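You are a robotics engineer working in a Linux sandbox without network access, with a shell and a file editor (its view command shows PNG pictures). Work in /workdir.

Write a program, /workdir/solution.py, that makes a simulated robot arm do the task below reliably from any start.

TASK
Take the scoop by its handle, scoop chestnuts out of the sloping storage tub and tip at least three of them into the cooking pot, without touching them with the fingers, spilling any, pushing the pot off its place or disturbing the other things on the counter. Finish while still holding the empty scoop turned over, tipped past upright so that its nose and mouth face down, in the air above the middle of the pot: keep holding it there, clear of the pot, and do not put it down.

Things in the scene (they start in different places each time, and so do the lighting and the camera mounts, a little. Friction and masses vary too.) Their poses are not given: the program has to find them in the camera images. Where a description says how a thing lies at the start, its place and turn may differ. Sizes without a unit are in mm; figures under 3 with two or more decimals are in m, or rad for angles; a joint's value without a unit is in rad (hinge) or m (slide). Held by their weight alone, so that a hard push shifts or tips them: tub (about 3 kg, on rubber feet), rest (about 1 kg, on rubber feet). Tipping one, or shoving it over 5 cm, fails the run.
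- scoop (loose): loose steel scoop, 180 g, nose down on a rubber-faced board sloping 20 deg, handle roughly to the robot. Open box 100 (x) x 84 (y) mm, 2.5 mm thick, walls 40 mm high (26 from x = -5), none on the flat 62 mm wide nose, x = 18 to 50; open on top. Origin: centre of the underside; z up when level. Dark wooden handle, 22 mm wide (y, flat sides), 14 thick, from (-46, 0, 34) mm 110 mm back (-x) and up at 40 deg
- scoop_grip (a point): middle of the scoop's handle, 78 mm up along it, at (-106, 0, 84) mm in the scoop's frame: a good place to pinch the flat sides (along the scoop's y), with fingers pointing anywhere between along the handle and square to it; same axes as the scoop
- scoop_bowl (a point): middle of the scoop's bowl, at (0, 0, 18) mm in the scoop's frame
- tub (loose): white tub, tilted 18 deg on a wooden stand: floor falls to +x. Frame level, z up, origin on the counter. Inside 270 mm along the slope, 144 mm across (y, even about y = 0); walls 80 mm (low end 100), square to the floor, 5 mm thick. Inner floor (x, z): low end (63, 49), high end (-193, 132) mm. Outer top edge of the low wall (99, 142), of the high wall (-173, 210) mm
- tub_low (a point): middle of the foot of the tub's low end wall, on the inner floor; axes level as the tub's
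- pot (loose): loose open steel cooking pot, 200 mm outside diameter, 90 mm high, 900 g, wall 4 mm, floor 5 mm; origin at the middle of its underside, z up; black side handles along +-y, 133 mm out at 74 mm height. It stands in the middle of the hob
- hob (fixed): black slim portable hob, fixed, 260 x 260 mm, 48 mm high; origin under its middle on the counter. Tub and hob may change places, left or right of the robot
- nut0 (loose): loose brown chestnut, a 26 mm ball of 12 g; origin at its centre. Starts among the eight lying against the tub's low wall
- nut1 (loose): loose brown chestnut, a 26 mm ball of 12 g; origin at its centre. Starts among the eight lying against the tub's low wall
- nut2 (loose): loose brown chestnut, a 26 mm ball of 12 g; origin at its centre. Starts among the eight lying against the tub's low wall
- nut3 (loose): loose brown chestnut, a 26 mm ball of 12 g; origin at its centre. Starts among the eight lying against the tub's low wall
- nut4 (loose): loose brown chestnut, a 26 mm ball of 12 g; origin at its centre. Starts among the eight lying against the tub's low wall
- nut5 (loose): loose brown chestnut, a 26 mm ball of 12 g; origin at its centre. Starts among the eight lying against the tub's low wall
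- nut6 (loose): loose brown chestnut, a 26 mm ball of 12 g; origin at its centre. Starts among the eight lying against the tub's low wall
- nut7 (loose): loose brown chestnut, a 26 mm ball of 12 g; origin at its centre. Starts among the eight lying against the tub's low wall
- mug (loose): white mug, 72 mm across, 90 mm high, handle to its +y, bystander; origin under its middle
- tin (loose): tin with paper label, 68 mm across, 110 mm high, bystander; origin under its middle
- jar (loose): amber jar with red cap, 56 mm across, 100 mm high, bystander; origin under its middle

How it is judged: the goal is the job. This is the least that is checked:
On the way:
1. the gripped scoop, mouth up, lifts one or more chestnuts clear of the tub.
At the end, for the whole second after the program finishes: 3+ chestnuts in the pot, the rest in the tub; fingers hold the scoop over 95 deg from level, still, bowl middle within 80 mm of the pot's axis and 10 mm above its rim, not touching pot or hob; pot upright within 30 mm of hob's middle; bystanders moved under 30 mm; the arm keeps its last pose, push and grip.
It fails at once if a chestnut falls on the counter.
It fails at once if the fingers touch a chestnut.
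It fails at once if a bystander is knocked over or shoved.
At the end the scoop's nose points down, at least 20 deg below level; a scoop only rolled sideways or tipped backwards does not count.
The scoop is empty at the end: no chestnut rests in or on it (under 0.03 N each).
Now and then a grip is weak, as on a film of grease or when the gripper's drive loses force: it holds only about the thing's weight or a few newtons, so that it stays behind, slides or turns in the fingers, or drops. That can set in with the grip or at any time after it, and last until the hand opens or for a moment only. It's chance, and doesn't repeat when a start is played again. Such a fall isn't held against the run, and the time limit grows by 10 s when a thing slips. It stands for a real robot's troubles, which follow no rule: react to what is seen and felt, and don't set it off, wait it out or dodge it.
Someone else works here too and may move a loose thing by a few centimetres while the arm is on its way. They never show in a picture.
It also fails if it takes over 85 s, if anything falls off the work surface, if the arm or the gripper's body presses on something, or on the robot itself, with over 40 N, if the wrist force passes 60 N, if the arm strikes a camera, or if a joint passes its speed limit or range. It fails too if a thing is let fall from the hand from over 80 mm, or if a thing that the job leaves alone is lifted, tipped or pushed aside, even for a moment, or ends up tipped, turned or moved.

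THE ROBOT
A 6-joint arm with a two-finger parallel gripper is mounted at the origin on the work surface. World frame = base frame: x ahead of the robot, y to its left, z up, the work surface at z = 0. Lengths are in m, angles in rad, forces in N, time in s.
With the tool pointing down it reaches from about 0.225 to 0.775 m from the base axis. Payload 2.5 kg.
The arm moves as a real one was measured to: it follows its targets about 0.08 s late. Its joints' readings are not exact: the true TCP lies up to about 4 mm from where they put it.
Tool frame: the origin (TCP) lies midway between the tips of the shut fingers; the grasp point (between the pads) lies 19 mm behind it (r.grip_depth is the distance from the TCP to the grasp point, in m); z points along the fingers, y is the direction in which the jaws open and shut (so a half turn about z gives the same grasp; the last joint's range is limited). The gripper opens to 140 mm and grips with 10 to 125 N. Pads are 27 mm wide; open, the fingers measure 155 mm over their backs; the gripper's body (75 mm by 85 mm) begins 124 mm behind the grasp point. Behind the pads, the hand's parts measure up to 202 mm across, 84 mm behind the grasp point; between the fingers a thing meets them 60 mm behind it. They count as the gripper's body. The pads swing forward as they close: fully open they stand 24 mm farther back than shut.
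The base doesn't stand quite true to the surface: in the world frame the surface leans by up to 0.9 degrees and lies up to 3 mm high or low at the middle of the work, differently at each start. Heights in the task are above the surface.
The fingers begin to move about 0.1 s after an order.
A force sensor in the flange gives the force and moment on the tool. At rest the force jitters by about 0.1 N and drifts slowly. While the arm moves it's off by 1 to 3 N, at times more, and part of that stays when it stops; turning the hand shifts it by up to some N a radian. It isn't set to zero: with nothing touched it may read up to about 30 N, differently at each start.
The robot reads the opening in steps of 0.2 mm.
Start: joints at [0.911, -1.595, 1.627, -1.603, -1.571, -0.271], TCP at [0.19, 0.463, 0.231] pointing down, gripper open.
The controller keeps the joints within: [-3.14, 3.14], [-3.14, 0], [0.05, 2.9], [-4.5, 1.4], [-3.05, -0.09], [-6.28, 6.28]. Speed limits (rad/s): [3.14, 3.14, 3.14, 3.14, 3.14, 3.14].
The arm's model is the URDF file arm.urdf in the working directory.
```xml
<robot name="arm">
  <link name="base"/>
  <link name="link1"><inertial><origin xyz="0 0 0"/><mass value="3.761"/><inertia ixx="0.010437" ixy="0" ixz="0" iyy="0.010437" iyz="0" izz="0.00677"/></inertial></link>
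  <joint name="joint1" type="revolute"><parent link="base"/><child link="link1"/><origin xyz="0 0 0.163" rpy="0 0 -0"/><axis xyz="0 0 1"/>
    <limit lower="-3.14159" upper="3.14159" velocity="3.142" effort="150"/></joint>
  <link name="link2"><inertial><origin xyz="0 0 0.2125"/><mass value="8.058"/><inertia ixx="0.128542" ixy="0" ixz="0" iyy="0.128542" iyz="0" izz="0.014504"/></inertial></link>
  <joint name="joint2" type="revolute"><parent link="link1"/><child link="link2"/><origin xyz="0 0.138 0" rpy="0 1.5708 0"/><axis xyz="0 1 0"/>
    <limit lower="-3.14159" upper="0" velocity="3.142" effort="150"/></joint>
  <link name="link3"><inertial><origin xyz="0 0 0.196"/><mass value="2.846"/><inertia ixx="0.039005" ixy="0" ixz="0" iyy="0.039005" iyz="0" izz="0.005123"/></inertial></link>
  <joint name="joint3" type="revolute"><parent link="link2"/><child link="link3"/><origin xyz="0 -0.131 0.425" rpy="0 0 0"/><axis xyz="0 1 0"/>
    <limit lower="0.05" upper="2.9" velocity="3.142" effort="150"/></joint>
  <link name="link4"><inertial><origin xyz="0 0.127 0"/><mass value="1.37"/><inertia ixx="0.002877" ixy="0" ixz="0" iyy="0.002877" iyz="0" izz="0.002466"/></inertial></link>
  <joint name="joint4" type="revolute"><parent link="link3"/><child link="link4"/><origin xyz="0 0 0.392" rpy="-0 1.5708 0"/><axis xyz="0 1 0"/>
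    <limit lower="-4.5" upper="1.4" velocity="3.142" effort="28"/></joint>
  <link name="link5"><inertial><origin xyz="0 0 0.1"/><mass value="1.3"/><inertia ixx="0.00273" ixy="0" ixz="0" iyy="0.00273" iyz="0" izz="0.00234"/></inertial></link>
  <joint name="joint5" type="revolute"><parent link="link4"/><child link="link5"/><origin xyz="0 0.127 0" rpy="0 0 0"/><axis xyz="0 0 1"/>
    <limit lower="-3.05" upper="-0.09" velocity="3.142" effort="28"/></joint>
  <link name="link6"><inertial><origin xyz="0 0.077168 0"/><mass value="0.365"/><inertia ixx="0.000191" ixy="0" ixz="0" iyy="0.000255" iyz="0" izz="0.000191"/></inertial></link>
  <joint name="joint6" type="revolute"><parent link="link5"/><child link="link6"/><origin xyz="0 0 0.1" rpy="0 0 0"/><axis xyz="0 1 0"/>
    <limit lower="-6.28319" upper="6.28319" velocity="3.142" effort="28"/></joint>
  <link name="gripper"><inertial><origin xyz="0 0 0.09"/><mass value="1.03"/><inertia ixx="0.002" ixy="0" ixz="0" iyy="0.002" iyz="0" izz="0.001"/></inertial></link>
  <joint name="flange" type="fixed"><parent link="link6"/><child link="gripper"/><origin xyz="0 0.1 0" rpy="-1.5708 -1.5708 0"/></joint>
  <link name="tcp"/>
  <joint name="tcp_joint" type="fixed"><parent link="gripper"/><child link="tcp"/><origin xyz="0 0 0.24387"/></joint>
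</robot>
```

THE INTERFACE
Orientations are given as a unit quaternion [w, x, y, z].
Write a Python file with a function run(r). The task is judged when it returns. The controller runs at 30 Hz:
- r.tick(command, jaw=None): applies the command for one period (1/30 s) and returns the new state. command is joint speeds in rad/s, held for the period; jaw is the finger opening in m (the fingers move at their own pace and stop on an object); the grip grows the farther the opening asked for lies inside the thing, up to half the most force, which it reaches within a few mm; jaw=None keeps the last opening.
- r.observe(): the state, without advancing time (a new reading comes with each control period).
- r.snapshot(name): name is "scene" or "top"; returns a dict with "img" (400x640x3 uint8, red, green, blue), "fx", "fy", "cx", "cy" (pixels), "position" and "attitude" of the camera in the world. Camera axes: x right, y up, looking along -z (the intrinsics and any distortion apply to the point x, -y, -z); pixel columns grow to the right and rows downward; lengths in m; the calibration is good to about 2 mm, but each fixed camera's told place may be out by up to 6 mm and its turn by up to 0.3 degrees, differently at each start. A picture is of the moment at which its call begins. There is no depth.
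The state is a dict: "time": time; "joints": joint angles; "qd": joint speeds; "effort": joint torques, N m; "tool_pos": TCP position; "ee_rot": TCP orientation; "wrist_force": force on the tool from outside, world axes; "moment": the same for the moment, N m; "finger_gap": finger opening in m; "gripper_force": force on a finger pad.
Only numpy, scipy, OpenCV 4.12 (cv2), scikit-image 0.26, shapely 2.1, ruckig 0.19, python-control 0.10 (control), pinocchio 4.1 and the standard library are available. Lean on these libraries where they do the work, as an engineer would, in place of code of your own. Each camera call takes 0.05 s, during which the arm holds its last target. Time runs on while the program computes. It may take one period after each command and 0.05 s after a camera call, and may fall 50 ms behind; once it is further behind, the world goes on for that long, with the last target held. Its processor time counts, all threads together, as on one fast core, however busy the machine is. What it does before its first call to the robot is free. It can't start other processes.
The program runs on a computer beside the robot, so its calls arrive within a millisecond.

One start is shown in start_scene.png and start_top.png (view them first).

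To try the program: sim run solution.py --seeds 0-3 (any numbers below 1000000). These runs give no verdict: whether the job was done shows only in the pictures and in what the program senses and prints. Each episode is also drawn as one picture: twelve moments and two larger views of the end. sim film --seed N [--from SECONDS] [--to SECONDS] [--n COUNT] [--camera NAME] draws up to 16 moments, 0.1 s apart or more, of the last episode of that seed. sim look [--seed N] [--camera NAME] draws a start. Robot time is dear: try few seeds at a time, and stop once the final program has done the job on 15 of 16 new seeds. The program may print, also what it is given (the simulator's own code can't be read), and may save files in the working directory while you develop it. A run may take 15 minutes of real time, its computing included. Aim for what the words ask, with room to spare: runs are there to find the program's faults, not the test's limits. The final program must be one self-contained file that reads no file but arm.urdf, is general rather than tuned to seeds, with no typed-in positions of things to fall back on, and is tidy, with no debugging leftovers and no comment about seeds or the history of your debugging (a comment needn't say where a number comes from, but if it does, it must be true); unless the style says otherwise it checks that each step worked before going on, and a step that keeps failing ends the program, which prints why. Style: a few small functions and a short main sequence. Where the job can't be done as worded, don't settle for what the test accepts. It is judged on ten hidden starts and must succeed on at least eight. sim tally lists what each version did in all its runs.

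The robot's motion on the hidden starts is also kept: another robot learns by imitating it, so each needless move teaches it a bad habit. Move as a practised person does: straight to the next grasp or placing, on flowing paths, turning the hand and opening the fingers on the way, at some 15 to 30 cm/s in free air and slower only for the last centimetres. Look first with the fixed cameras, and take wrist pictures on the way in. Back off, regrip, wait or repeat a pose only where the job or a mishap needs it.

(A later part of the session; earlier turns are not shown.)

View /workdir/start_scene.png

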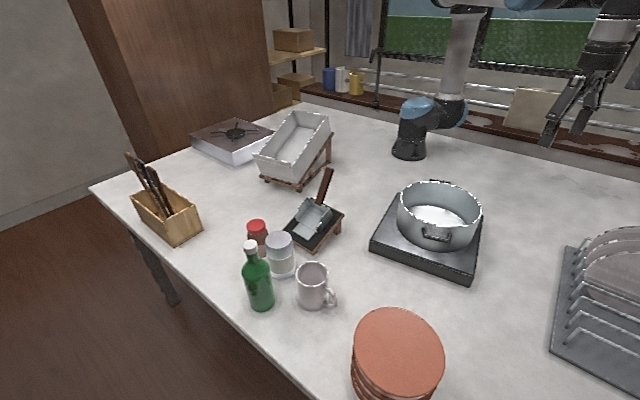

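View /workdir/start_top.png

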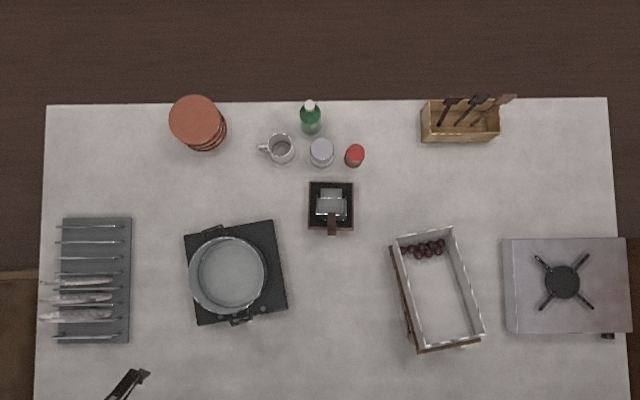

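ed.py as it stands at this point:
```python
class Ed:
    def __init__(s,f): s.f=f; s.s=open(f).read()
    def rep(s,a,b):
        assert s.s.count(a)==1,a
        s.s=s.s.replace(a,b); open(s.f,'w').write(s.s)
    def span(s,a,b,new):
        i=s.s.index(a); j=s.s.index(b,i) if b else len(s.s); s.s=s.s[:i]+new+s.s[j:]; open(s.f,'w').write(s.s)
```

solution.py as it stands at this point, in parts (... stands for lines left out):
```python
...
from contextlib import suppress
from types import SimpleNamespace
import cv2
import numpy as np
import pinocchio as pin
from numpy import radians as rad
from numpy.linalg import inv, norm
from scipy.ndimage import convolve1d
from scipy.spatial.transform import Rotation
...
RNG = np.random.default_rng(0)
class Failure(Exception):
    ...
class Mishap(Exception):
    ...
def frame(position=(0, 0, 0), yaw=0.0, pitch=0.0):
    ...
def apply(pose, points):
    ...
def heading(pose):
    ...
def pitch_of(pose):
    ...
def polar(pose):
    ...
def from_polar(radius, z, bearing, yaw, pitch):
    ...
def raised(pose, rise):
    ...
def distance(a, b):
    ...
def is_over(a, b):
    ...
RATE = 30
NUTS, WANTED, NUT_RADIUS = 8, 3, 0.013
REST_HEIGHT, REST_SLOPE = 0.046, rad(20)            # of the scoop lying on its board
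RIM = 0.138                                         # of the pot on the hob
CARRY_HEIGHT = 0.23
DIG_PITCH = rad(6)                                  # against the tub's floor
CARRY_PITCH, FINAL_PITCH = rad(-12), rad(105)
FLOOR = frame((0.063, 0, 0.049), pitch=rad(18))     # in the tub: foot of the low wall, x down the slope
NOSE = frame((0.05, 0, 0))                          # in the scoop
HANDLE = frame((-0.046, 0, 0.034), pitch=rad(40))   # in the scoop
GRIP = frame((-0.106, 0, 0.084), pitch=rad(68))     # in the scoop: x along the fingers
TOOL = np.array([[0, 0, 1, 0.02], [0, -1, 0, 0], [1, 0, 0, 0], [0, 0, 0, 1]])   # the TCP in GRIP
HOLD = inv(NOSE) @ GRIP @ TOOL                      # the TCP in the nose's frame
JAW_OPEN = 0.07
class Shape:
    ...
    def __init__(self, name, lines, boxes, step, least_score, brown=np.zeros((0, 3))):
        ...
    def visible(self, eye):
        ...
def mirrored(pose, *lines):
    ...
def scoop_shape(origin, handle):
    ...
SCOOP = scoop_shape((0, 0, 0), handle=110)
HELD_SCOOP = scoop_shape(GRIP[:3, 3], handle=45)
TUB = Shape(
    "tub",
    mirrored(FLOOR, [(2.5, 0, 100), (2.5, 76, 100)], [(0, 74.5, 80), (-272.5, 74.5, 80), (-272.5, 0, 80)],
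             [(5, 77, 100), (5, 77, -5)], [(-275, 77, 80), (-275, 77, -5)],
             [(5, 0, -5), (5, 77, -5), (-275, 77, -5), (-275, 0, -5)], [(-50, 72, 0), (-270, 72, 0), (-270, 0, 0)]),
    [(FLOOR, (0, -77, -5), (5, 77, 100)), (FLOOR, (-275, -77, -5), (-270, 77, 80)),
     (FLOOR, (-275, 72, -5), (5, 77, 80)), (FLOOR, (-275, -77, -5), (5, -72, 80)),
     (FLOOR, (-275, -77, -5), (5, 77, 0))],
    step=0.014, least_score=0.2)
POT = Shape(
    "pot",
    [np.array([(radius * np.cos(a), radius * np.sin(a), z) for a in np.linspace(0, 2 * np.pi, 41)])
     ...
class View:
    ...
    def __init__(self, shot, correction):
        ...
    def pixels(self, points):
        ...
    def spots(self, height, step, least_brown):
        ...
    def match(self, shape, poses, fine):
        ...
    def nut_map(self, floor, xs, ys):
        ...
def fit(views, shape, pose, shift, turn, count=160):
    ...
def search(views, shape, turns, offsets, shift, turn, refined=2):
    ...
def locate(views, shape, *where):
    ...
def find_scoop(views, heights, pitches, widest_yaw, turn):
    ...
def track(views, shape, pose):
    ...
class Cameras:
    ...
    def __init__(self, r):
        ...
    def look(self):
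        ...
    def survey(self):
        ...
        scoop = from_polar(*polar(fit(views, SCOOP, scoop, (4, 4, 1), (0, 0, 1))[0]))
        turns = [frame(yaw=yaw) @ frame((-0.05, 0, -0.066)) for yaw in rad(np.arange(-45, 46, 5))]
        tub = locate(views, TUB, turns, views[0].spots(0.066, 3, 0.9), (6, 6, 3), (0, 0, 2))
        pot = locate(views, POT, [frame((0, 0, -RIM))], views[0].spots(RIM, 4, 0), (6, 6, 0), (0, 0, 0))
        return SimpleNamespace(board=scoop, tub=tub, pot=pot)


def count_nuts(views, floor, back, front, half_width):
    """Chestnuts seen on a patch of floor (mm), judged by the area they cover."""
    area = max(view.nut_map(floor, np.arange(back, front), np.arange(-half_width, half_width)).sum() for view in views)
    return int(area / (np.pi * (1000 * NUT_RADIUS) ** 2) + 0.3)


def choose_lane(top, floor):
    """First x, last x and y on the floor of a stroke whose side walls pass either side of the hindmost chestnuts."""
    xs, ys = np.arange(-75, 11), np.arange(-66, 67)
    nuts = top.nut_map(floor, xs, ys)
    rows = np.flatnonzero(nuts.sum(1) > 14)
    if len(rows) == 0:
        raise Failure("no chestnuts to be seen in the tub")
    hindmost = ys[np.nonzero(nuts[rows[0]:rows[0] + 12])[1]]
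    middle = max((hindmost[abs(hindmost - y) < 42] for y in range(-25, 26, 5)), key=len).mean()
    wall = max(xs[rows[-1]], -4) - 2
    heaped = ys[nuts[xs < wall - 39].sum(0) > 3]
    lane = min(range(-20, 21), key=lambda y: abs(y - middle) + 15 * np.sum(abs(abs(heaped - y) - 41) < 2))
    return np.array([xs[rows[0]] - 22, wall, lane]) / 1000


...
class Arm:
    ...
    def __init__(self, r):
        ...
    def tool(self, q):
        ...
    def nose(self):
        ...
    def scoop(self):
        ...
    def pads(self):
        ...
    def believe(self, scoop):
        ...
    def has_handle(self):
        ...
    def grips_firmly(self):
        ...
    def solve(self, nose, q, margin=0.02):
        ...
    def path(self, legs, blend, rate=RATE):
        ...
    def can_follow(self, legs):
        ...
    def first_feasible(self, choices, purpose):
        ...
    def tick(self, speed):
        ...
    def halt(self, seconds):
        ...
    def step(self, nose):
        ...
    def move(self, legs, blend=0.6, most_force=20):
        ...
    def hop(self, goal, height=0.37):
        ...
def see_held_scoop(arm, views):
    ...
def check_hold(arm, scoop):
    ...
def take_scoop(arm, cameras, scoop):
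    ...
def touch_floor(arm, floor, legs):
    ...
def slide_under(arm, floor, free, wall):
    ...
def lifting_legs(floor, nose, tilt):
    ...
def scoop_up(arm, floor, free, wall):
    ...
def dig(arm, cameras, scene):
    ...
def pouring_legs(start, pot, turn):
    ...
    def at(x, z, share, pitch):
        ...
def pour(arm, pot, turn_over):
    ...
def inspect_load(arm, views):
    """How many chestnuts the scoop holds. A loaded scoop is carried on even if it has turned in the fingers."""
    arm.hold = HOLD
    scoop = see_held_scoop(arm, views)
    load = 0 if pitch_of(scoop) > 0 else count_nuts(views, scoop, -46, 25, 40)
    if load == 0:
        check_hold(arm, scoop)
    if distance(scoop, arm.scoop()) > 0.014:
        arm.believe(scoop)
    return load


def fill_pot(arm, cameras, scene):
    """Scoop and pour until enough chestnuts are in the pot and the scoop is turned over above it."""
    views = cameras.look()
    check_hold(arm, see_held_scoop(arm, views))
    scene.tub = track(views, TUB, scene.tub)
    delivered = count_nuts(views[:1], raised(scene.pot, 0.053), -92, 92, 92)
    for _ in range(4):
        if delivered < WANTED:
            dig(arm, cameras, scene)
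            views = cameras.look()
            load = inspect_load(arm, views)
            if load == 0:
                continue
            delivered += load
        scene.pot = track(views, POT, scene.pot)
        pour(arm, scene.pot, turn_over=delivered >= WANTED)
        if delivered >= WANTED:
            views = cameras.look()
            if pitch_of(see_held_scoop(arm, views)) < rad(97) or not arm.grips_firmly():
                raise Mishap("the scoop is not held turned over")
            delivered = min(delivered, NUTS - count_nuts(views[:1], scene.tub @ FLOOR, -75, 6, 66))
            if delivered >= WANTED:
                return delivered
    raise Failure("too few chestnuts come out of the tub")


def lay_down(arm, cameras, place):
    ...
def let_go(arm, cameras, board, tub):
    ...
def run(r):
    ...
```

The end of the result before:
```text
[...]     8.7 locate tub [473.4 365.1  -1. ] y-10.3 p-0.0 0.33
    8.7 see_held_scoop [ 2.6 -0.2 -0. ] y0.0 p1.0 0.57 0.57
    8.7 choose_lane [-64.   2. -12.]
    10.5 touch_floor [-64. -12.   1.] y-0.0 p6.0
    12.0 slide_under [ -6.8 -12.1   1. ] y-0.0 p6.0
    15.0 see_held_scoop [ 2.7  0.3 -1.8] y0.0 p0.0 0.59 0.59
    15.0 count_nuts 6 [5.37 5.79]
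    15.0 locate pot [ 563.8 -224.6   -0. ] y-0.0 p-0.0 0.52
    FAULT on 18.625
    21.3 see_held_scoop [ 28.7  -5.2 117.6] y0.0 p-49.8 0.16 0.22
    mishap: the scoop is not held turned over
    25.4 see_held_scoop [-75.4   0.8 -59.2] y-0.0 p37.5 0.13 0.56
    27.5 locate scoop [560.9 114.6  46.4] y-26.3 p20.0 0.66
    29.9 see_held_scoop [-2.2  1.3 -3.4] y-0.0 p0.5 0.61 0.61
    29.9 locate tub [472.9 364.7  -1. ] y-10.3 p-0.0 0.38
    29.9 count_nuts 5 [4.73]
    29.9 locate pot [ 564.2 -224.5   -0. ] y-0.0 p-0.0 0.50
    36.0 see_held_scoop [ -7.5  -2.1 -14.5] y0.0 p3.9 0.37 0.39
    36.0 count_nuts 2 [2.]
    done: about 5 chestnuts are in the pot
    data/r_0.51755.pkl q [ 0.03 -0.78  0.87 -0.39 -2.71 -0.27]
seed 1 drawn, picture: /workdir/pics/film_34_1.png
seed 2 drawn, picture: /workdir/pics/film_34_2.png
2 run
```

```bash
cd /workdir; python - <<'E'
from ed import Ed
e=Ed('solution.py')
e.span("def count_nuts","def choose_lane",'''def count_nuts(top, floor, back, front, half_width):
    """Chestnuts seen from above on a patch of floor (mm), judged by the area they cover."""
    eye = apply(inv(floor), top.eye)[0]
    area = top.nut_map(floor, np.arange(back, front), np.arange(-half_width, half_width)).sum() * eye[2] / norm(eye)
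    return int(area / (np.pi * (1000 * NUT_RADIUS) ** 2) + 0.4)


''')
e.s=e.s.replace("count_nuts(views[:1],","count_nuts(views[0],"); e.rep("count_nuts(views, scoop","count_nuts(views[0], scoop")
E
cat solution.py; python -m pyflakes solution.py; awk 'length>120' solution.py
```

```text
"""Scoop chestnuts out of the sloping tub and tip them into the pot.

Things are found by fitting their edges to both camera pictures. Motions are given as poses of the
scoop's nose: a place, a heading and a pitch (positive is nose down). The tub's floor and low wall
are found by touch.
"""
from contextlib import suppress
from types import SimpleNamespace

import cv2
import numpy as np
import pinocchio as pin
from numpy import radians as rad
from numpy.linalg import inv, norm
from scipy.ndimage import convolve1d
from scipy.spatial.transform import Rotation

cv2.setNumThreads(1)
RNG = np.random.default_rng(0)


class Failure(Exception):
    """The job cannot go on."""


class Mishap(Exception):
    """The scoop has to be gripped afresh."""


# ---------------------------------------------------------------- geometry

def frame(position=(0, 0, 0), yaw=0.0, pitch=0.0):
    pose = np.eye(4)
    pose[:3, :3] = pin.rpy.rpyToMatrix(0.0, float(pitch), float(yaw))
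    pose[:3, 3] = position
    return pose


def apply(pose, points):
    return np.asarray(points) @ np.swapaxes(pose[..., :3, :3], -1, -2) + pose[..., None, :3, 3]


def heading(pose):
    return np.arctan2(-pose[0, 1], pose[1, 1])


def pitch_of(pose):
    return np.arctan2(-pose[2, 0], pose[2, 2])


def polar(pose):
    """Radius, height, bearing from the base, heading and pitch."""
    x, y, z = pose[:3, 3]
    return np.array([np.hypot(x, y), z, np.arctan2(y, x), heading(pose), pitch_of(pose)])


def from_polar(radius, z, bearing, yaw, pitch):
    return frame((radius * np.cos(bearing), radius * np.sin(bearing), z), yaw, pitch)


def raised(pose, rise):
    return frame((0, 0, rise)) @ pose


def distance(a, b):
    """The way between two poses; a radian of turn counts as 0.25 m."""
    return max(norm(a[:3, 3] - b[:3, 3]), 0.25 * norm(pin.log3(a[:3, :3].T @ b[:3, :3])))


def is_over(a, b):
    return norm(a[:2, 3] - b[:2, 3]) < 0.1


RATE = 30
NUTS, WANTED, NUT_RADIUS = 8, 3, 0.013
REST_HEIGHT, REST_SLOPE = 0.046, rad(20)            # of the scoop lying on its board
RIM = 0.138                                         # of the pot on the hob
CARRY_HEIGHT = 0.23
DIG_PITCH = rad(6)                                  # against the tub's floor
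CARRY_PITCH, FINAL_PITCH = rad(-12), rad(105)
FLOOR = frame((0.063, 0, 0.049), pitch=rad(18))     # in the tub: foot of the low wall, x down the slope
NOSE = frame((0.05, 0, 0))                          # in the scoop
HANDLE = frame((-0.046, 0, 0.034), pitch=rad(40))   # in the scoop
GRIP = frame((-0.106, 0, 0.084), pitch=rad(68))     # in the scoop: x along the fingers
TOOL = np.array([[0, 0, 1, 0.02], [0, -1, 0, 0], [1, 0, 0, 0], [0, 0, 0, 1]])   # the TCP in GRIP
HOLD = inv(NOSE) @ GRIP @ TOOL                      # the TCP in the nose's frame
JAW_OPEN = 0.07


# ---------------------------------------------------------------- seeing

class Shape:
    """A thing's edges, the boxes (pose, corners in mm) that may hide them, and points that look brown."""

    def __init__(self, name, lines, boxes, step, least_score, brown=np.zeros((0, 3))):
        points, tangents = [], []
        for line in lines:
            for a, b in zip(line, line[1:]):
                n = max(1, round(norm(b - a) / step))
                points += [a + (b - a) * (i + 0.5) / n for i in range(n)]
                tangents += [(b - a) / norm(b - a)] * n
        self.points, self.tangents = np.array(points), np.array(tangents)
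        self.to_boxes = inv([pose for pose, _, _ in boxes])
        self.corners = np.array([[np.add(low, 0.5), np.subtract(high, 0.5)] for _, low, high in boxes]) / 1000
        self.name, self.least_score, self.brown = name, least_score, brown

    def visible(self, eye):
        """The edge points, with their tangents, that are seen from an eye in the shape's frame."""
        starts = apply(self.to_boxes, self.points)
        rays = apply(self.to_boxes, eye) - starts
        a, b = ((self.corners[:, None, i] - starts) / rays for i in (0, 1))
        enter, leave = np.minimum(a, b).max(2), np.maximum(a, b).min(2)
        seen = ((enter > leave) | (enter < 0)).all(0)
        return self.points[seen], self.tangents[seen]


def mirrored(pose, *lines):
    """Polylines given in mm in a frame, together with their mirror images about y = 0."""
    return [apply(pose, np.array(line) * (1, side, 1) / 1000) for line in lines for side in (1, -1)]


def scoop_shape(origin, handle):
    """The scoop in a frame at origin, with so many mm of its handle showing."""
    bowl = frame(np.negative(origin))
    stick = bowl @ HANDLE
    return Shape(
        "scoop",
        mirrored(bowl, [(50, 0, 1), (50, 31, 1), (18, 31, 1)], [(-50, 42, 40), (-50, 42, 10), (18, 42, 10)],
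                 [(-50, 0, 0), (-50, 31, 0), (-50, 42, 10)],
                 [(18, 0, 2), (18, 31, 2), (18, 41, 10), (18, 41, 26), (-5, 41, 26), (-5, 41, 40),
                  (-49, 41, 40), (-49, 0, 40)])
        + mirrored(stick, *[[(-5, 11, z), (-handle, 11, z)] + [(-handle, 0, z)] * (handle == 110) for z in (7, -7)]),
        [(stick, (-110, -11, -7), (0, 11, 7)), (bowl, (-50, -42, 0), (-47.5, 42, 40)),
         (bowl, (-50, -42, 0), (18, 42, 2)), (bowl, (-50, 39.5, 0), (18, 42, 26)),
         (bowl, (-50, -42, 0), (18, -39.5, 26))],
        step=0.006, least_score=0.26,
        brown=apply(stick, [(-x / 1000, y, 0) for x in range(12, handle - 3, 8) for y in (-0.007, 0.007)]))


SCOOP = scoop_shape((0, 0, 0), handle=110)
HELD_SCOOP = scoop_shape(GRIP[:3, 3], handle=45)
TUB = Shape(
    "tub",
    mirrored(FLOOR, [(2.5, 0, 100), (2.5, 76, 100)], [(0, 74.5, 80), (-272.5, 74.5, 80), (-272.5, 0, 80)],
             [(5, 77, 100), (5, 77, -5)], [(-275, 77, 80), (-275, 77, -5)],
             [(5, 0, -5), (5, 77, -5), (-275, 77, -5), (-275, 0, -5)], [(-50, 72, 0), (-270, 72, 0), (-270, 0, 0)]),
    [(FLOOR, (0, -77, -5), (5, 77, 100)), (FLOOR, (-275, -77, -5), (-270, 77, 80)),
     (FLOOR, (-275, 72, -5), (5, 77, 80)), (FLOOR, (-275, -77, -5), (5, -72, 80)),
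     (FLOOR, (-275, -77, -5), (5, 77, 0))],
    step=0.014, least_score=0.2)
POT = Shape(
    "pot",
    [np.array([(radius * np.cos(a), radius * np.sin(a), z) for a in np.linspace(0, 2 * np.pi, 41)])
     for radius, z in ((0.099, RIM), (0.095, 0.053), (0.1, 0.048))],
    [(frame(yaw=a), (96, -20, 48), (98, 20, 138)) for a in np.arange(16) * np.pi / 8],
    step=0.016, least_score=0.2)


class View:
    """One picture, as coarse and fine maps of edge direction and brownness."""

    def __init__(self, shot, correction):
        self.eye = shot["position"] + correction
        axes = Rotation.from_quat(shot["attitude"], scalar_first=True).as_matrix() * (1, -1, -1)
        self.lens = np.array([[shot["fx"], 0, shot["cx"]], [0, shot["fy"], shot["cy"]], [0, 0, 1]]) @ axes.T
        red, green, _ = cv2.split(cv2.log(cv2.GaussianBlur(shot["img"].astype(np.float32) + 8, (0, 0), 0.7)))
        gx, gy = (cv2.Scharr(green, -1, i, 1 - i, scale=1 / 32) for i in (1, 0))
        strength = cv2.magnitude(gx, gy) + 1e-6
        gain = 1 / (strength * (strength + 0.05))
        self.brown = np.clip((red - green - 0.06) / 0.08, 0, 1) * np.clip((4.75 - green) / 0.25, 0, 1)
        sharp = cv2.merge([(gy * gy - gx * gx) * gain, -2 * gx * gy * gain, self.brown])
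        self.maps = [cv2.GaussianBlur(sharp, (0, 0), blur) for blur in (2.2, 0.7)]

    def pixels(self, points):
        seen = (points - self.eye) @ self.lens.T
        return (seen[..., :2] / seen[..., 2:]).astype(np.float32)

    def spots(self, height, step, least_brown):
        """Points within reach, at a height, that are seen in every step-th pixel that is brown enough."""
        rows, columns = np.nonzero(self.brown[::step, ::step] >= least_brown)
        rays = np.column_stack([columns * step, rows * step, np.ones(len(rows))]) @ inv(self.lens).T
        spots = self.eye + rays * (height - self.eye[2]) / rays[:, 2:]
        return spots[(norm(spots[:, :2], axis=1) < 0.8) & (spots[:, 0] > 0.2)]

    def match(self, shape, poses, fine):
        """How well the picture shows the shape at each pose; all are turned much like the first."""
        points, tangents = shape.visible(apply(inv(poses[0]), self.eye))
        along = self.pixels(apply(poses[0], points + 0.003 * tangents)) - self.pixels(apply(poses[0], points))
        angle, length = 2 * np.arctan2(along[:, 1], along[:, 0]), norm(along, axis=1)
        wanted = np.column_stack([np.cos(angle), np.sin(angle), 0 * angle]) * (length / length.sum())[:, None]
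        wanted = np.vstack([wanted] + [(0, 0, 0.25 / len(shape.brown)) for _ in shape.brown])
        pixels = self.pixels(apply(poses, np.vstack([points, shape.brown])))
        found = cv2.remap(self.maps[fine], pixels, None, cv2.INTER_LINEAR)
        return found.reshape(len(poses), -1) @ wanted.ravel().astype(np.float32)

    def nut_map(self, floor, xs, ys):
        """Where chestnuts lie on a floor, as a mask over a grid given in mm in the floor's frame."""
        x, y = np.meshgrid(xs / 1000, ys / 1000, indexing="ij")
        points = apply(floor, np.dstack([x, y, np.full_like(x, NUT_RADIUS)]))
        return cv2.remap(self.brown, self.pixels(points), None, cv2.INTER_LINEAR) > 0.6


def fit(views, shape, pose, shift, turn, count=160):
    """Cross-entropy search around a pose, spread by shift (mm, world axes) and turn (degrees, own axes)."""
    scale = np.r_[np.divide(shift, 1000), rad(turn)]
    mean, spread = np.zeros(6), np.diag(scale ** 2)
    for i in range(9):
        tries = RNG.multivariate_normal(mean, spread, count, check_valid="ignore").clip(-3 * scale, 3 * scale)
        tries[0] = mean
        poses = np.tile(pose, (count, 1, 1))
        poses[:, :3, :3] = pose[:3, :3] @ Rotation.from_rotvec(tries[:, 3:]).as_matrix()
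        poses[:, :3, 3] += tries[:, :3]
        scores = np.mean([view.match(shape, poses, fine=i > 3) for view in views], axis=0)
        best = tries[np.argsort(-scores)[:14]]
        spread = 0.25 * spread + 0.75 * (best - mean).T @ (best - mean) / len(best)
        mean = best[:7].mean(0)
    return poses[scores.argmax()], scores.max()


def search(views, shape, turns, offsets, shift, turn, refined=2):
    """Try each turned pose at each offset and refine the best; returns the pose and its score."""
    if len(offsets) == 0:
        return None, 0.0
    offsets, starts = np.vstack([np.mean(offsets, axis=0), offsets]), []
    for pose in turns:
        poses = np.tile(pose, (len(offsets), 1, 1))
        poses[:, :3, 3] += offsets
        scores = sum(view.match(shape, poses, fine=False) for view in views)
        starts.append((poses[scores.argmax()], scores.max()))
    starts.sort(key=lambda start: -start[1])
    return max((fit(views, shape, pose, shift, turn) for pose, _ in starts[:refined]), key=lambda found: found[1])


def locate(views, shape, *where):
    pose, score = search(views, shape, *where)
    if score < shape.least_score:
        raise Failure(f"cannot see the {shape.name}")
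    return pose


def find_scoop(views, heights, pitches, widest_yaw, turn):
    """Look for the scoop with its handle on each brown spot."""
    turns = [frame(yaw=yaw, pitch=pitch) @ frame((0.09, 0, -0.07))
             for yaw in rad(np.arange(-widest_yaw, widest_yaw + 1, 8)) for pitch in pitches]
    spots = np.vstack([views[0].spots(height, 3, 0.7) for height in heights])
    pose, score = search(views, SCOOP, turns, spots, (5, 5, 5), turn)
    if score < 0.4:
        raise Failure("cannot see the scoop lying mouth up")
    return pose


def track(views, shape, pose):
    """The pose of a standing thing that someone may have moved."""
    turns = [frame(pose[:3, 3], heading(pose) + yaw, pitch_of(pose))
             for yaw in rad([0] if shape is POT else np.arange(-15, 16, 5))]
    offsets = np.mgrid[-56:57:8, -56:57:8, 0:1].reshape(3, -1).T / 1000
    found = locate(views, shape, turns, offsets, (4, 4, 0), (0, 0, 0 if shape is POT else 2), 1)
    if norm(found[:3, 3] - pose[:3, 3]) < 0.005 and abs(heading(inv(pose) @ found)) < rad(4):
        return pose
    return from_polar(*polar(fit(views, shape, found, (2, 2, 2), (0, 0, 1))[0]))


class Cameras:
    """The two fixed cameras, shifted by the first survey so that they agree."""

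    def __init__(self, r):
        self.r, self.corrections = r, np.zeros((2, 3))

    def look(self):
        return [View(self.r.snapshot(name), shift) for name, shift in zip(("top", "scene"), self.corrections)]

    def survey(self):
        """Poses of the scoop on its board, the tub and the pot."""
        views = self.look()
        scoop = find_scoop(views, [REST_HEIGHT + 0.097], [REST_SLOPE], 60, (0, 0, 4))
        scoop[2, 3] = REST_HEIGHT
        by_top, by_scene = (fit([view], SCOOP, scoop, (7, 7, 0), (0, 0, 1))[0][:3, 3] for view in views)
        self.corrections = np.outer((-0.4, 0.6), by_top - by_scene)
        for view, shift in zip(views, self.corrections):
            view.eye += shift
        scoop = from_polar(*polar(fit(views, SCOOP, scoop, (4, 4, 1), (0, 0, 1))[0]))
        turns = [frame(yaw=yaw) @ frame((-0.05, 0, -0.066)) for yaw in rad(np.arange(-45, 46, 5))]
        tub = locate(views, TUB, turns, views[0].spots(0.066, 3, 0.9), (6, 6, 3), (0, 0, 2))
        pot = locate(views, POT, [frame((0, 0, -RIM))], views[0].spots(RIM, 4, 0), (6, 6, 0), (0, 0, 0))
        return SimpleNamespace(board=scoop, tub=tub, pot=pot)


def count_nuts(top, floor, back, front, half_width):
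    """Chestnuts seen from above on a patch of floor (mm), judged by the area they cover."""
    eye = apply(inv(floor), top.eye)[0]
    area = top.nut_map(floor, np.arange(back, front), np.arange(-half_width, half_width)).sum() * eye[2] / norm(eye)
    return int(area / (np.pi * (1000 * NUT_RADIUS) ** 2) + 0.4)


def choose_lane(top, floor):
    """First x, last x and y on the floor of a stroke whose side walls pass either side of the hindmost chestnuts."""
    xs, ys = np.arange(-75, 11), np.arange(-66, 67)
    nuts = top.nut_map(floor, xs, ys)
    rows = np.flatnonzero(nuts.sum(1) > 14)
    if len(rows) == 0:
        raise Failure("no chestnuts to be seen in the tub")
    hindmost = ys[np.nonzero(nuts[rows[0]:rows[0] + 12])[1]]
    middle = max((hindmost[abs(hindmost - y) < 42] for y in range(-25, 26, 5)), key=len).mean()
    wall = max(xs[rows[-1]], -4) - 2
    heaped = ys[nuts[xs < wall - 39].sum(0) > 3]
    lane = min(range(-20, 21), key=lambda y: abs(y - middle) + 15 * np.sum(abs(abs(heaped - y) - 41) < 2))
    return np.array([xs[rows[0]] - 22, wall, lane]) / 1000


# ---------------------------------------------------------------- moving

class Arm:
    """Moves the scoop's nose, or the place where it will be once the scoop is gripped."""

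    def __init__(self, r):
        self.model = pin.buildModelFromUrdf("arm.urdf")
        self.data, self.tcp = self.model.createData(), self.model.getFrameId("tcp")
        self.r, self.state = r, r.observe()
        self.q, self.speed = np.array(self.state["joints"]), np.zeros(6)
        self.hold, self.jaw, self.holding = HOLD, JAW_OPEN, False

    def tool(self, q):
        pin.framesForwardKinematics(self.model, self.data, q)
        return self.data.oMf[self.tcp].homogeneous

    def nose(self):
        return self.tool(self.q) @ inv(self.hold)

    def scoop(self):
        return self.nose() @ inv(NOSE)

    def pads(self):
        return self.tool(self.q) @ inv(TOOL)

    def believe(self, scoop):
        """Take the held scoop to be at this pose."""
        self.hold = inv(scoop @ NOSE) @ self.tool(self.q)

    def has_handle(self):
        return 0.012 < self.state["finger_gap"] < 0.03

    def grips_firmly(self):
        return self.has_handle() and self.state["gripper_force"] > 25

    def solve(self, nose, q, margin=0.02):
        """Joints near q that put the nose at a pose, or None."""
        for _ in range(25):
            error = pin.log6(inv(self.tool(q)) @ nose @ self.hold).vector
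            if norm(error) < 1e-5:
                room = np.minimum(q - self.model.lowerPositionLimit, self.model.upperPositionLimit - q)
                return q if (room > margin).all() else None
            jacobian = pin.computeFrameJacobian(self.model, self.data, q, self.tcp)
            q = q + jacobian.T @ np.linalg.solve(jacobian @ jacobian.T + 1e-5 * np.eye(6), error)
        return None

    def path(self, legs, blend, rate=RATE):
        """Poses along legs (pose, speed), which curve around the base; corners are blended over a time."""
        poses = [self.nose()] + [pose for pose, _ in legs]
        times = np.cumsum([0] + [distance(a, b) / speed + 1e-6 for a, (b, speed) in zip(poses, legs)])
        ticks = np.arange(-blend / 2, times[-1] + blend / 2 + 1 / rate, 1 / rate)
        window = np.hanning(2 * round(blend * rate / 2) + 3)
        knots = np.unwrap([polar(pose) for pose in poses], axis=0)
        rows = convolve1d([np.interp(ticks, times, k) for k in knots.T], window / window.sum(), mode="nearest")
        return (from_polar(*row) for row in rows.T)

    def can_follow(self, legs):
        q = self.q
        for pose in self.path(legs, blend=0, rate=5):
            q = self.solve(pose, q, margin=(0.1, 0.1, 0.3, 0.1, 0.07, 0.1))
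            if q is None:
                return False
        return True

    def first_feasible(self, choices, purpose):
        for legs in choices:
            if self.can_follow(legs):
                return legs
        raise Failure(f"the arm cannot reach to {purpose}")

    def tick(self, speed):
        self.state = self.r.tick(speed, self.jaw)
        self.q, self.speed = self.q + speed / RATE, speed

    def halt(self, seconds):
        for _ in range(round(seconds * RATE)):
            self.tick(self.speed * 0.7)

    def step(self, nose):
        """Advance to a nearby pose, over several periods if a joint would turn fast."""
        q = self.solve(nose, self.q)
        if q is None:
            self.halt(0.3)
            raise Failure("the way leads out of the arm's reach")
        periods = 1 + int(abs(q - self.q).max() * RATE / 2.4)
        speed = (q - self.q) * RATE / periods
        for _ in range(periods):
            self.tick(speed)
        if self.holding and not self.has_handle():
            self.halt(0.3)
            raise Mishap("the scoop has left the fingers")

    def move(self, legs, blend=0.6, most_force=20):
        """Follow the legs, but back away from whatever pushes on the hand."""
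        usual, trail = self.state["wrist_force"], []
        for pose in self.path(legs, blend):
            self.step(pose)
            trail.append(pose)
            usual = 0.97 * usual + 0.03 * self.state["wrist_force"]
            if norm(self.state["wrist_force"] - usual) > most_force:
                for earlier in trail[-2:-9:-1]:
                    self.step(earlier)
                self.halt(0.2)
                raise Mishap("the hand met an obstacle")

    def hop(self, goal, height=0.37):
        """Up, across with the pads at a height, and down; a turned-over scoop is righted on the way up."""
        radius, z, bearing, yaw, pitch = polar(self.nose())
        start = from_polar(min(radius, 0.66), z, bearing, yaw, rad(40)) if pitch > rad(60) else self.nose()
        corners = [raised(pose, max(0, height - (pose @ self.hold @ inv(TOOL))[2, 3])) for pose in (start, goal)]
        self.move([(pose, 0.28) for pose in corners + [goal]], blend=0.7)


# ---------------------------------------------------------------- the job

def see_held_scoop(arm, views):
    """The scoop's pose between the pads: where it should be, unless a swung or slid pose fits clearly better."""
    pads = arm.scoop() @ frame(GRIP[:3, 3])
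    pose, score = fit(views, HELD_SCOOP, pads, (3, 3, 3), (0, 1.3, 0))
    turns = [pads @ frame(pitch=swing) @ frame(slide * HANDLE[:3, 0])
             for swing in rad(np.arange(-70, 71, 7)) for slide in (0, 0.018, 0.036)]
    offsets = np.mgrid[-1:2, 0:1, -1:2].reshape(3, -1).T * 0.007 @ pads[:3, :3].T
    other, other_score = search(views, HELD_SCOOP, turns, offsets, (3, 3, 3), (0, 1.5, 0))
    slipped = other_score > 1.15 * score or score < HELD_SCOOP.least_score
    return (other if slipped else pose) @ frame(-GRIP[:3, 3])


def check_hold(arm, scoop):
    if distance(scoop, arm.scoop()) > 0.035:
        raise Mishap("the scoop has slipped in the fingers")
    if not arm.grips_firmly():
        raise Mishap("the grip is weak")
    return scoop


def take_scoop(arm, cameras, scoop):
    """Grip the handle and lift the scoop a little; returns where it lay."""
    if distance(arm.scoop(), scoop) > 0.12:
        arm.hop(raised(scoop @ NOSE, 0.07), height=0.295)
        scoop = track(cameras.look(), SCOOP, scoop)
    above = raised(scoop @ NOSE, np.clip(arm.scoop()[2, 3] - scoop[2, 3], 0, 0.055))
    arm.move([(above, 0.2), (scoop @ NOSE, 0.14)], blend=0.4)
    arm.jaw = 0.0
    arm.halt(0.5)
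    if not arm.grips_firmly():
        raise Mishap("the fingers have no firm hold of the handle")
    arm.holding = True
    arm.move([(raised(scoop @ NOSE, 0.04), 0.2)], blend=0.35)
    return scoop


def touch_floor(arm, floor, legs):
    """Follow the legs, the last of them slow, until the floor lifts the nose; returns the force before that."""
    moments, forces = [], []
    for pose in arm.path(legs, blend=0.4):
        arm.step(pose)
        if (inv(floor) @ pose)[2, 3] < 0.012:
            moments.append(arm.state["moment"] @ floor[:3, 1])
            forces.append(arm.state["wrist_force"] @ floor[:3, :3])
        if len(moments) > 5:
            free = np.median(forces[:-3], axis=0)
            if np.median(moments[-12:-3]) - max(moments[-2:]) > 0.08 or forces[-1][2] - free[2] > 3:
                return free
    raise Mishap("the scoop did not meet the tub's floor")


def slide_under(arm, floor, free, wall):
    """Push the nose along the floor until it is under the last chestnuts or they resist."""
    while (to_go := wall - (inv(floor) @ arm.nose())[0, 3]) > 0.009:
        resistance = free[0] - arm.state["wrist_force"] @ floor[:3, 0]
        if resistance > (4.5 if to_go < 0.017 else 9):
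            break
        pace = np.interp(to_go, (0.025, 0.04), (0.025, 0.055))
        arm.step(frame(floor[:3, 0] * pace / RATE) @ arm.nose())


def lifting_legs(floor, nose, tilt):
    """Raise the nose while tilting it up, then draw back, so that a chestnut on its edge falls inside the tub."""
    x, y, z = (inv(floor) @ nose)[:3, 3]
    pitch = tilt - pitch_of(floor)
    rise = z + 0.01 + 0.1 * np.sin(-pitch)
    return [(floor @ frame((x, y, z + 0.007), pitch=rad(3)), 0.04)] + [
        (floor @ frame((x - back, y, height), pitch=pitch), speed) for back, height, speed in
        ((0, rise, 0.13), (0, rise + 0.008, 0.03), (0.028, rise + 0.025, 0.08), (0.035, 0.15, 0.16))]


def scoop_up(arm, floor, free, wall):
    """Lift the scoop out, easing the nose on to the low wall as the rise frees the chestnuts."""
    choices = [lifting_legs(floor, arm.nose(), tilt) for tilt in rad([-15, -12, -9, -6])]
    to_go, advance = wall - 0.002 - (inv(floor) @ arm.nose())[0, 3], 0.0
    for pose in arm.path(arm.first_feasible(choices, "lift the scoop out of the tub"), blend=0.3):
        resistance = free[0] - arm.state["wrist_force"] @ floor[:3, 0]
        if (inv(floor) @ pose)[2, 3] < 0.065:
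            advance = np.clip(advance + 0.025 * np.clip(1 - resistance / 5, -0.5, 1) / RATE, -0.003, to_go)
        arm.step(frame(floor[:3, 0] * advance) @ pose)


def dig(arm, cameras, scene):
    """One stroke through the tub, ending mouth up above it."""
    arm.hop(scene.tub @ FLOOR @ frame((-0.115, 0, 0.105), pitch=DIG_PITCH))
    views = cameras.look()
    scene.tub = track(views, TUB, scene.tub)
    pads = check_hold(arm, see_held_scoop(arm, views)) @ frame(GRIP[:3, 3])
    arm.believe(fit(views[:1], HELD_SCOOP, pads, (1.5, 1.5, 0), (0, 0, 0))[0] @ frame(-GRIP[:3, 3]))
    floor = scene.tub @ FLOOR
    x, wall, y = choose_lane(views[0], floor)
    way_in = ((x - 0.03, 0.08, 0.18), (x, 0.014, 0.18), (x, -0.014, 0.016))
    free = touch_floor(arm, floor, [(floor @ frame((x, y, z), pitch=DIG_PITCH), speed) for x, z, speed in way_in])
    slide_under(arm, floor, free, wall)
    scoop_up(arm, floor, free, wall)


def pouring_legs(start, pot, turn):
    """Carry the scoop to the pot, tip it low inside, then turn it over; turn is its last heading from the radial."""
    bearing = polar(pot)[2]

    def at(x, z, share, pitch):
        return frame(pot[:3, 3], bearing + share * turn) @ frame((x, 0, RIM + z), pitch=pitch)

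    arrival = at(0.02, 0.075, 0.5, CARRY_PITCH)
    halfway = (polar(start) + polar(arrival)) / 2
    halfway[:2] = max(halfway[0], 0.6), CARRY_HEIGHT + 0.01
    return [(raised(start, CARRY_HEIGHT - start[2, 3]), 0.2), (from_polar(*halfway), 0.25), (arrival, 0.25),
            (at(0.025, 0.025, 0.55, CARRY_PITCH), 0.16), (at(0.025, -0.03, 0.62, rad(20)), 0.18),
            (at(0.02, -0.035, 0.72, rad(45)), 0.18), (at(-0.03, 0.025, 1, FINAL_PITCH), 0.22)]


def pour(arm, pot, turn_over):
    """Empty the scoop into the pot. The hand ends beyond the nose, so it has to swing sideways to stay in reach."""
    turns = -np.sign(pot[1, 3]) * rad([90, 95, 100, 110, 120, 130, -90, -100, -110, -120, -130])
    legs = arm.first_feasible((pouring_legs(arm.nose(), pot, turn) for turn in turns), "turn the scoop over")
    arm.move(legs if turn_over else legs[:-1], blend=0.7)


def inspect_load(arm, views):
    """How many chestnuts the scoop holds. A loaded scoop is carried on even if it has turned in the fingers."""
    arm.hold = HOLD
    scoop = see_held_scoop(arm, views)
    load = 0 if pitch_of(scoop) > 0 else count_nuts(views[0], scoop, -46, 25, 40)
    if load == 0:
        check_hold(arm, scoop)
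    if distance(scoop, arm.scoop()) > 0.014:
        arm.believe(scoop)
    return load


def fill_pot(arm, cameras, scene):
    """Scoop and pour until enough chestnuts are in the pot and the scoop is turned over above it."""
    views = cameras.look()
    check_hold(arm, see_held_scoop(arm, views))
    scene.tub = track(views, TUB, scene.tub)
    delivered = count_nuts(views[0], raised(scene.pot, 0.053), -92, 92, 92)
    for _ in range(4):
        if delivered < WANTED:
            dig(arm, cameras, scene)
            views = cameras.look()
            load = inspect_load(arm, views)
            if load == 0:
                continue
            delivered += load
        scene.pot = track(views, POT, scene.pot)
        pour(arm, scene.pot, turn_over=delivered >= WANTED)
        if delivered >= WANTED:
            views = cameras.look()
            if pitch_of(see_held_scoop(arm, views)) < rad(97) or not arm.grips_firmly():
                raise Mishap("the scoop is not held turned over")
            delivered = min(delivered, NUTS - count_nuts(views[0], scene.tub @ FLOOR, -75, 6, 66))
            if delivered >= WANTED:
                return delivered
    raise Failure("too few chestnuts come out of the tub")


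def lay_down(arm, cameras, place):
    """Set a scoop that hangs askew down on a slope: nose first, then pivot it flat."""
    nose, leaning = raised(place @ NOSE, 0.002), place @ GRIP @ frame(pitch=rad(-22))
    if not is_over(arm.pads(), leaning):
        arm.hop(raised(leaning, 0.09) @ TOOL @ inv(HOLD), height=0.42)
    arm.believe(see_held_scoop(arm, cameras.look()))
    hand, pitch = pitch_of(arm.pads()), pitch_of(arm.nose()) - pitch_of(place)
    last_hand, legs = np.clip(hand - pitch, pitch_of(leaning), rad(105)), []
    for share in np.linspace(0, 1, 4):
        pads = nose @ frame(pitch=max(pitch, 0) * (1 - share)) @ arm.hold @ inv(TOOL)
        pads = frame(pads[:3, 3], heading(place), hand + share * (last_hand - hand))
        legs.append((pads @ TOOL @ inv(arm.hold), 0.1))
    if pitch < 0:
        legs = [(raised(legs[-1][0], 0.03), 0.2), legs[-1]]
    with suppress(Mishap):      # touching down early is as good as arriving
        arm.move(legs, blend=0.3, most_force=10)


def let_go(arm, cameras, board, tub):
    """Free the hand after a mishap, in the tub if it is there or else at the board; returns where the scoop lies."""
    arm.holding, arm.hold = False, HOLD
    in_tub = tub @ FLOOR @ frame((-0.115, 0, 0))
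    place = in_tub if is_over(arm.pads(), in_tub @ GRIP) else board
    if arm.has_handle():
        lay_down(arm, cameras, place)
    laid_down = arm.has_handle()
    arm.jaw, arm.hold = JAW_OPEN, HOLD
    arm.halt(0.5)
    if laid_down:
        with suppress(Failure):     # it may have slid off
            return track(cameras.look(), SCOOP, place)
    bearing = polar(arm.nose())[2]
    arm.hop(from_polar(0.45, CARRY_HEIGHT, bearing, bearing, REST_SLOPE))
    scoop = find_scoop(cameras.look(), np.arange(0.07, 0.22, 0.018), rad([0, 20]), 96, (4, 6, 4))
    return from_polar(*polar(scoop))


def run(r):
    arm, cameras = Arm(r), Cameras(r)
    try:
        scene = cameras.survey()
        for attempt in range(4):
            try:
                if attempt:
                    take_scoop(arm, cameras, let_go(arm, cameras, scene.board, scene.tub))
                else:
                    scene.board = take_scoop(arm, cameras, scene.board)
                print(f"done: about {fill_pot(arm, cameras, scene)} chestnuts are in the pot")
                return
            except Mishap as mishap:
                print(f"mishap: {mishap}")
        raise Failure("the scoop cannot be held")
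    except Failure as failure:
        print(f"stopped: {failure}")
```

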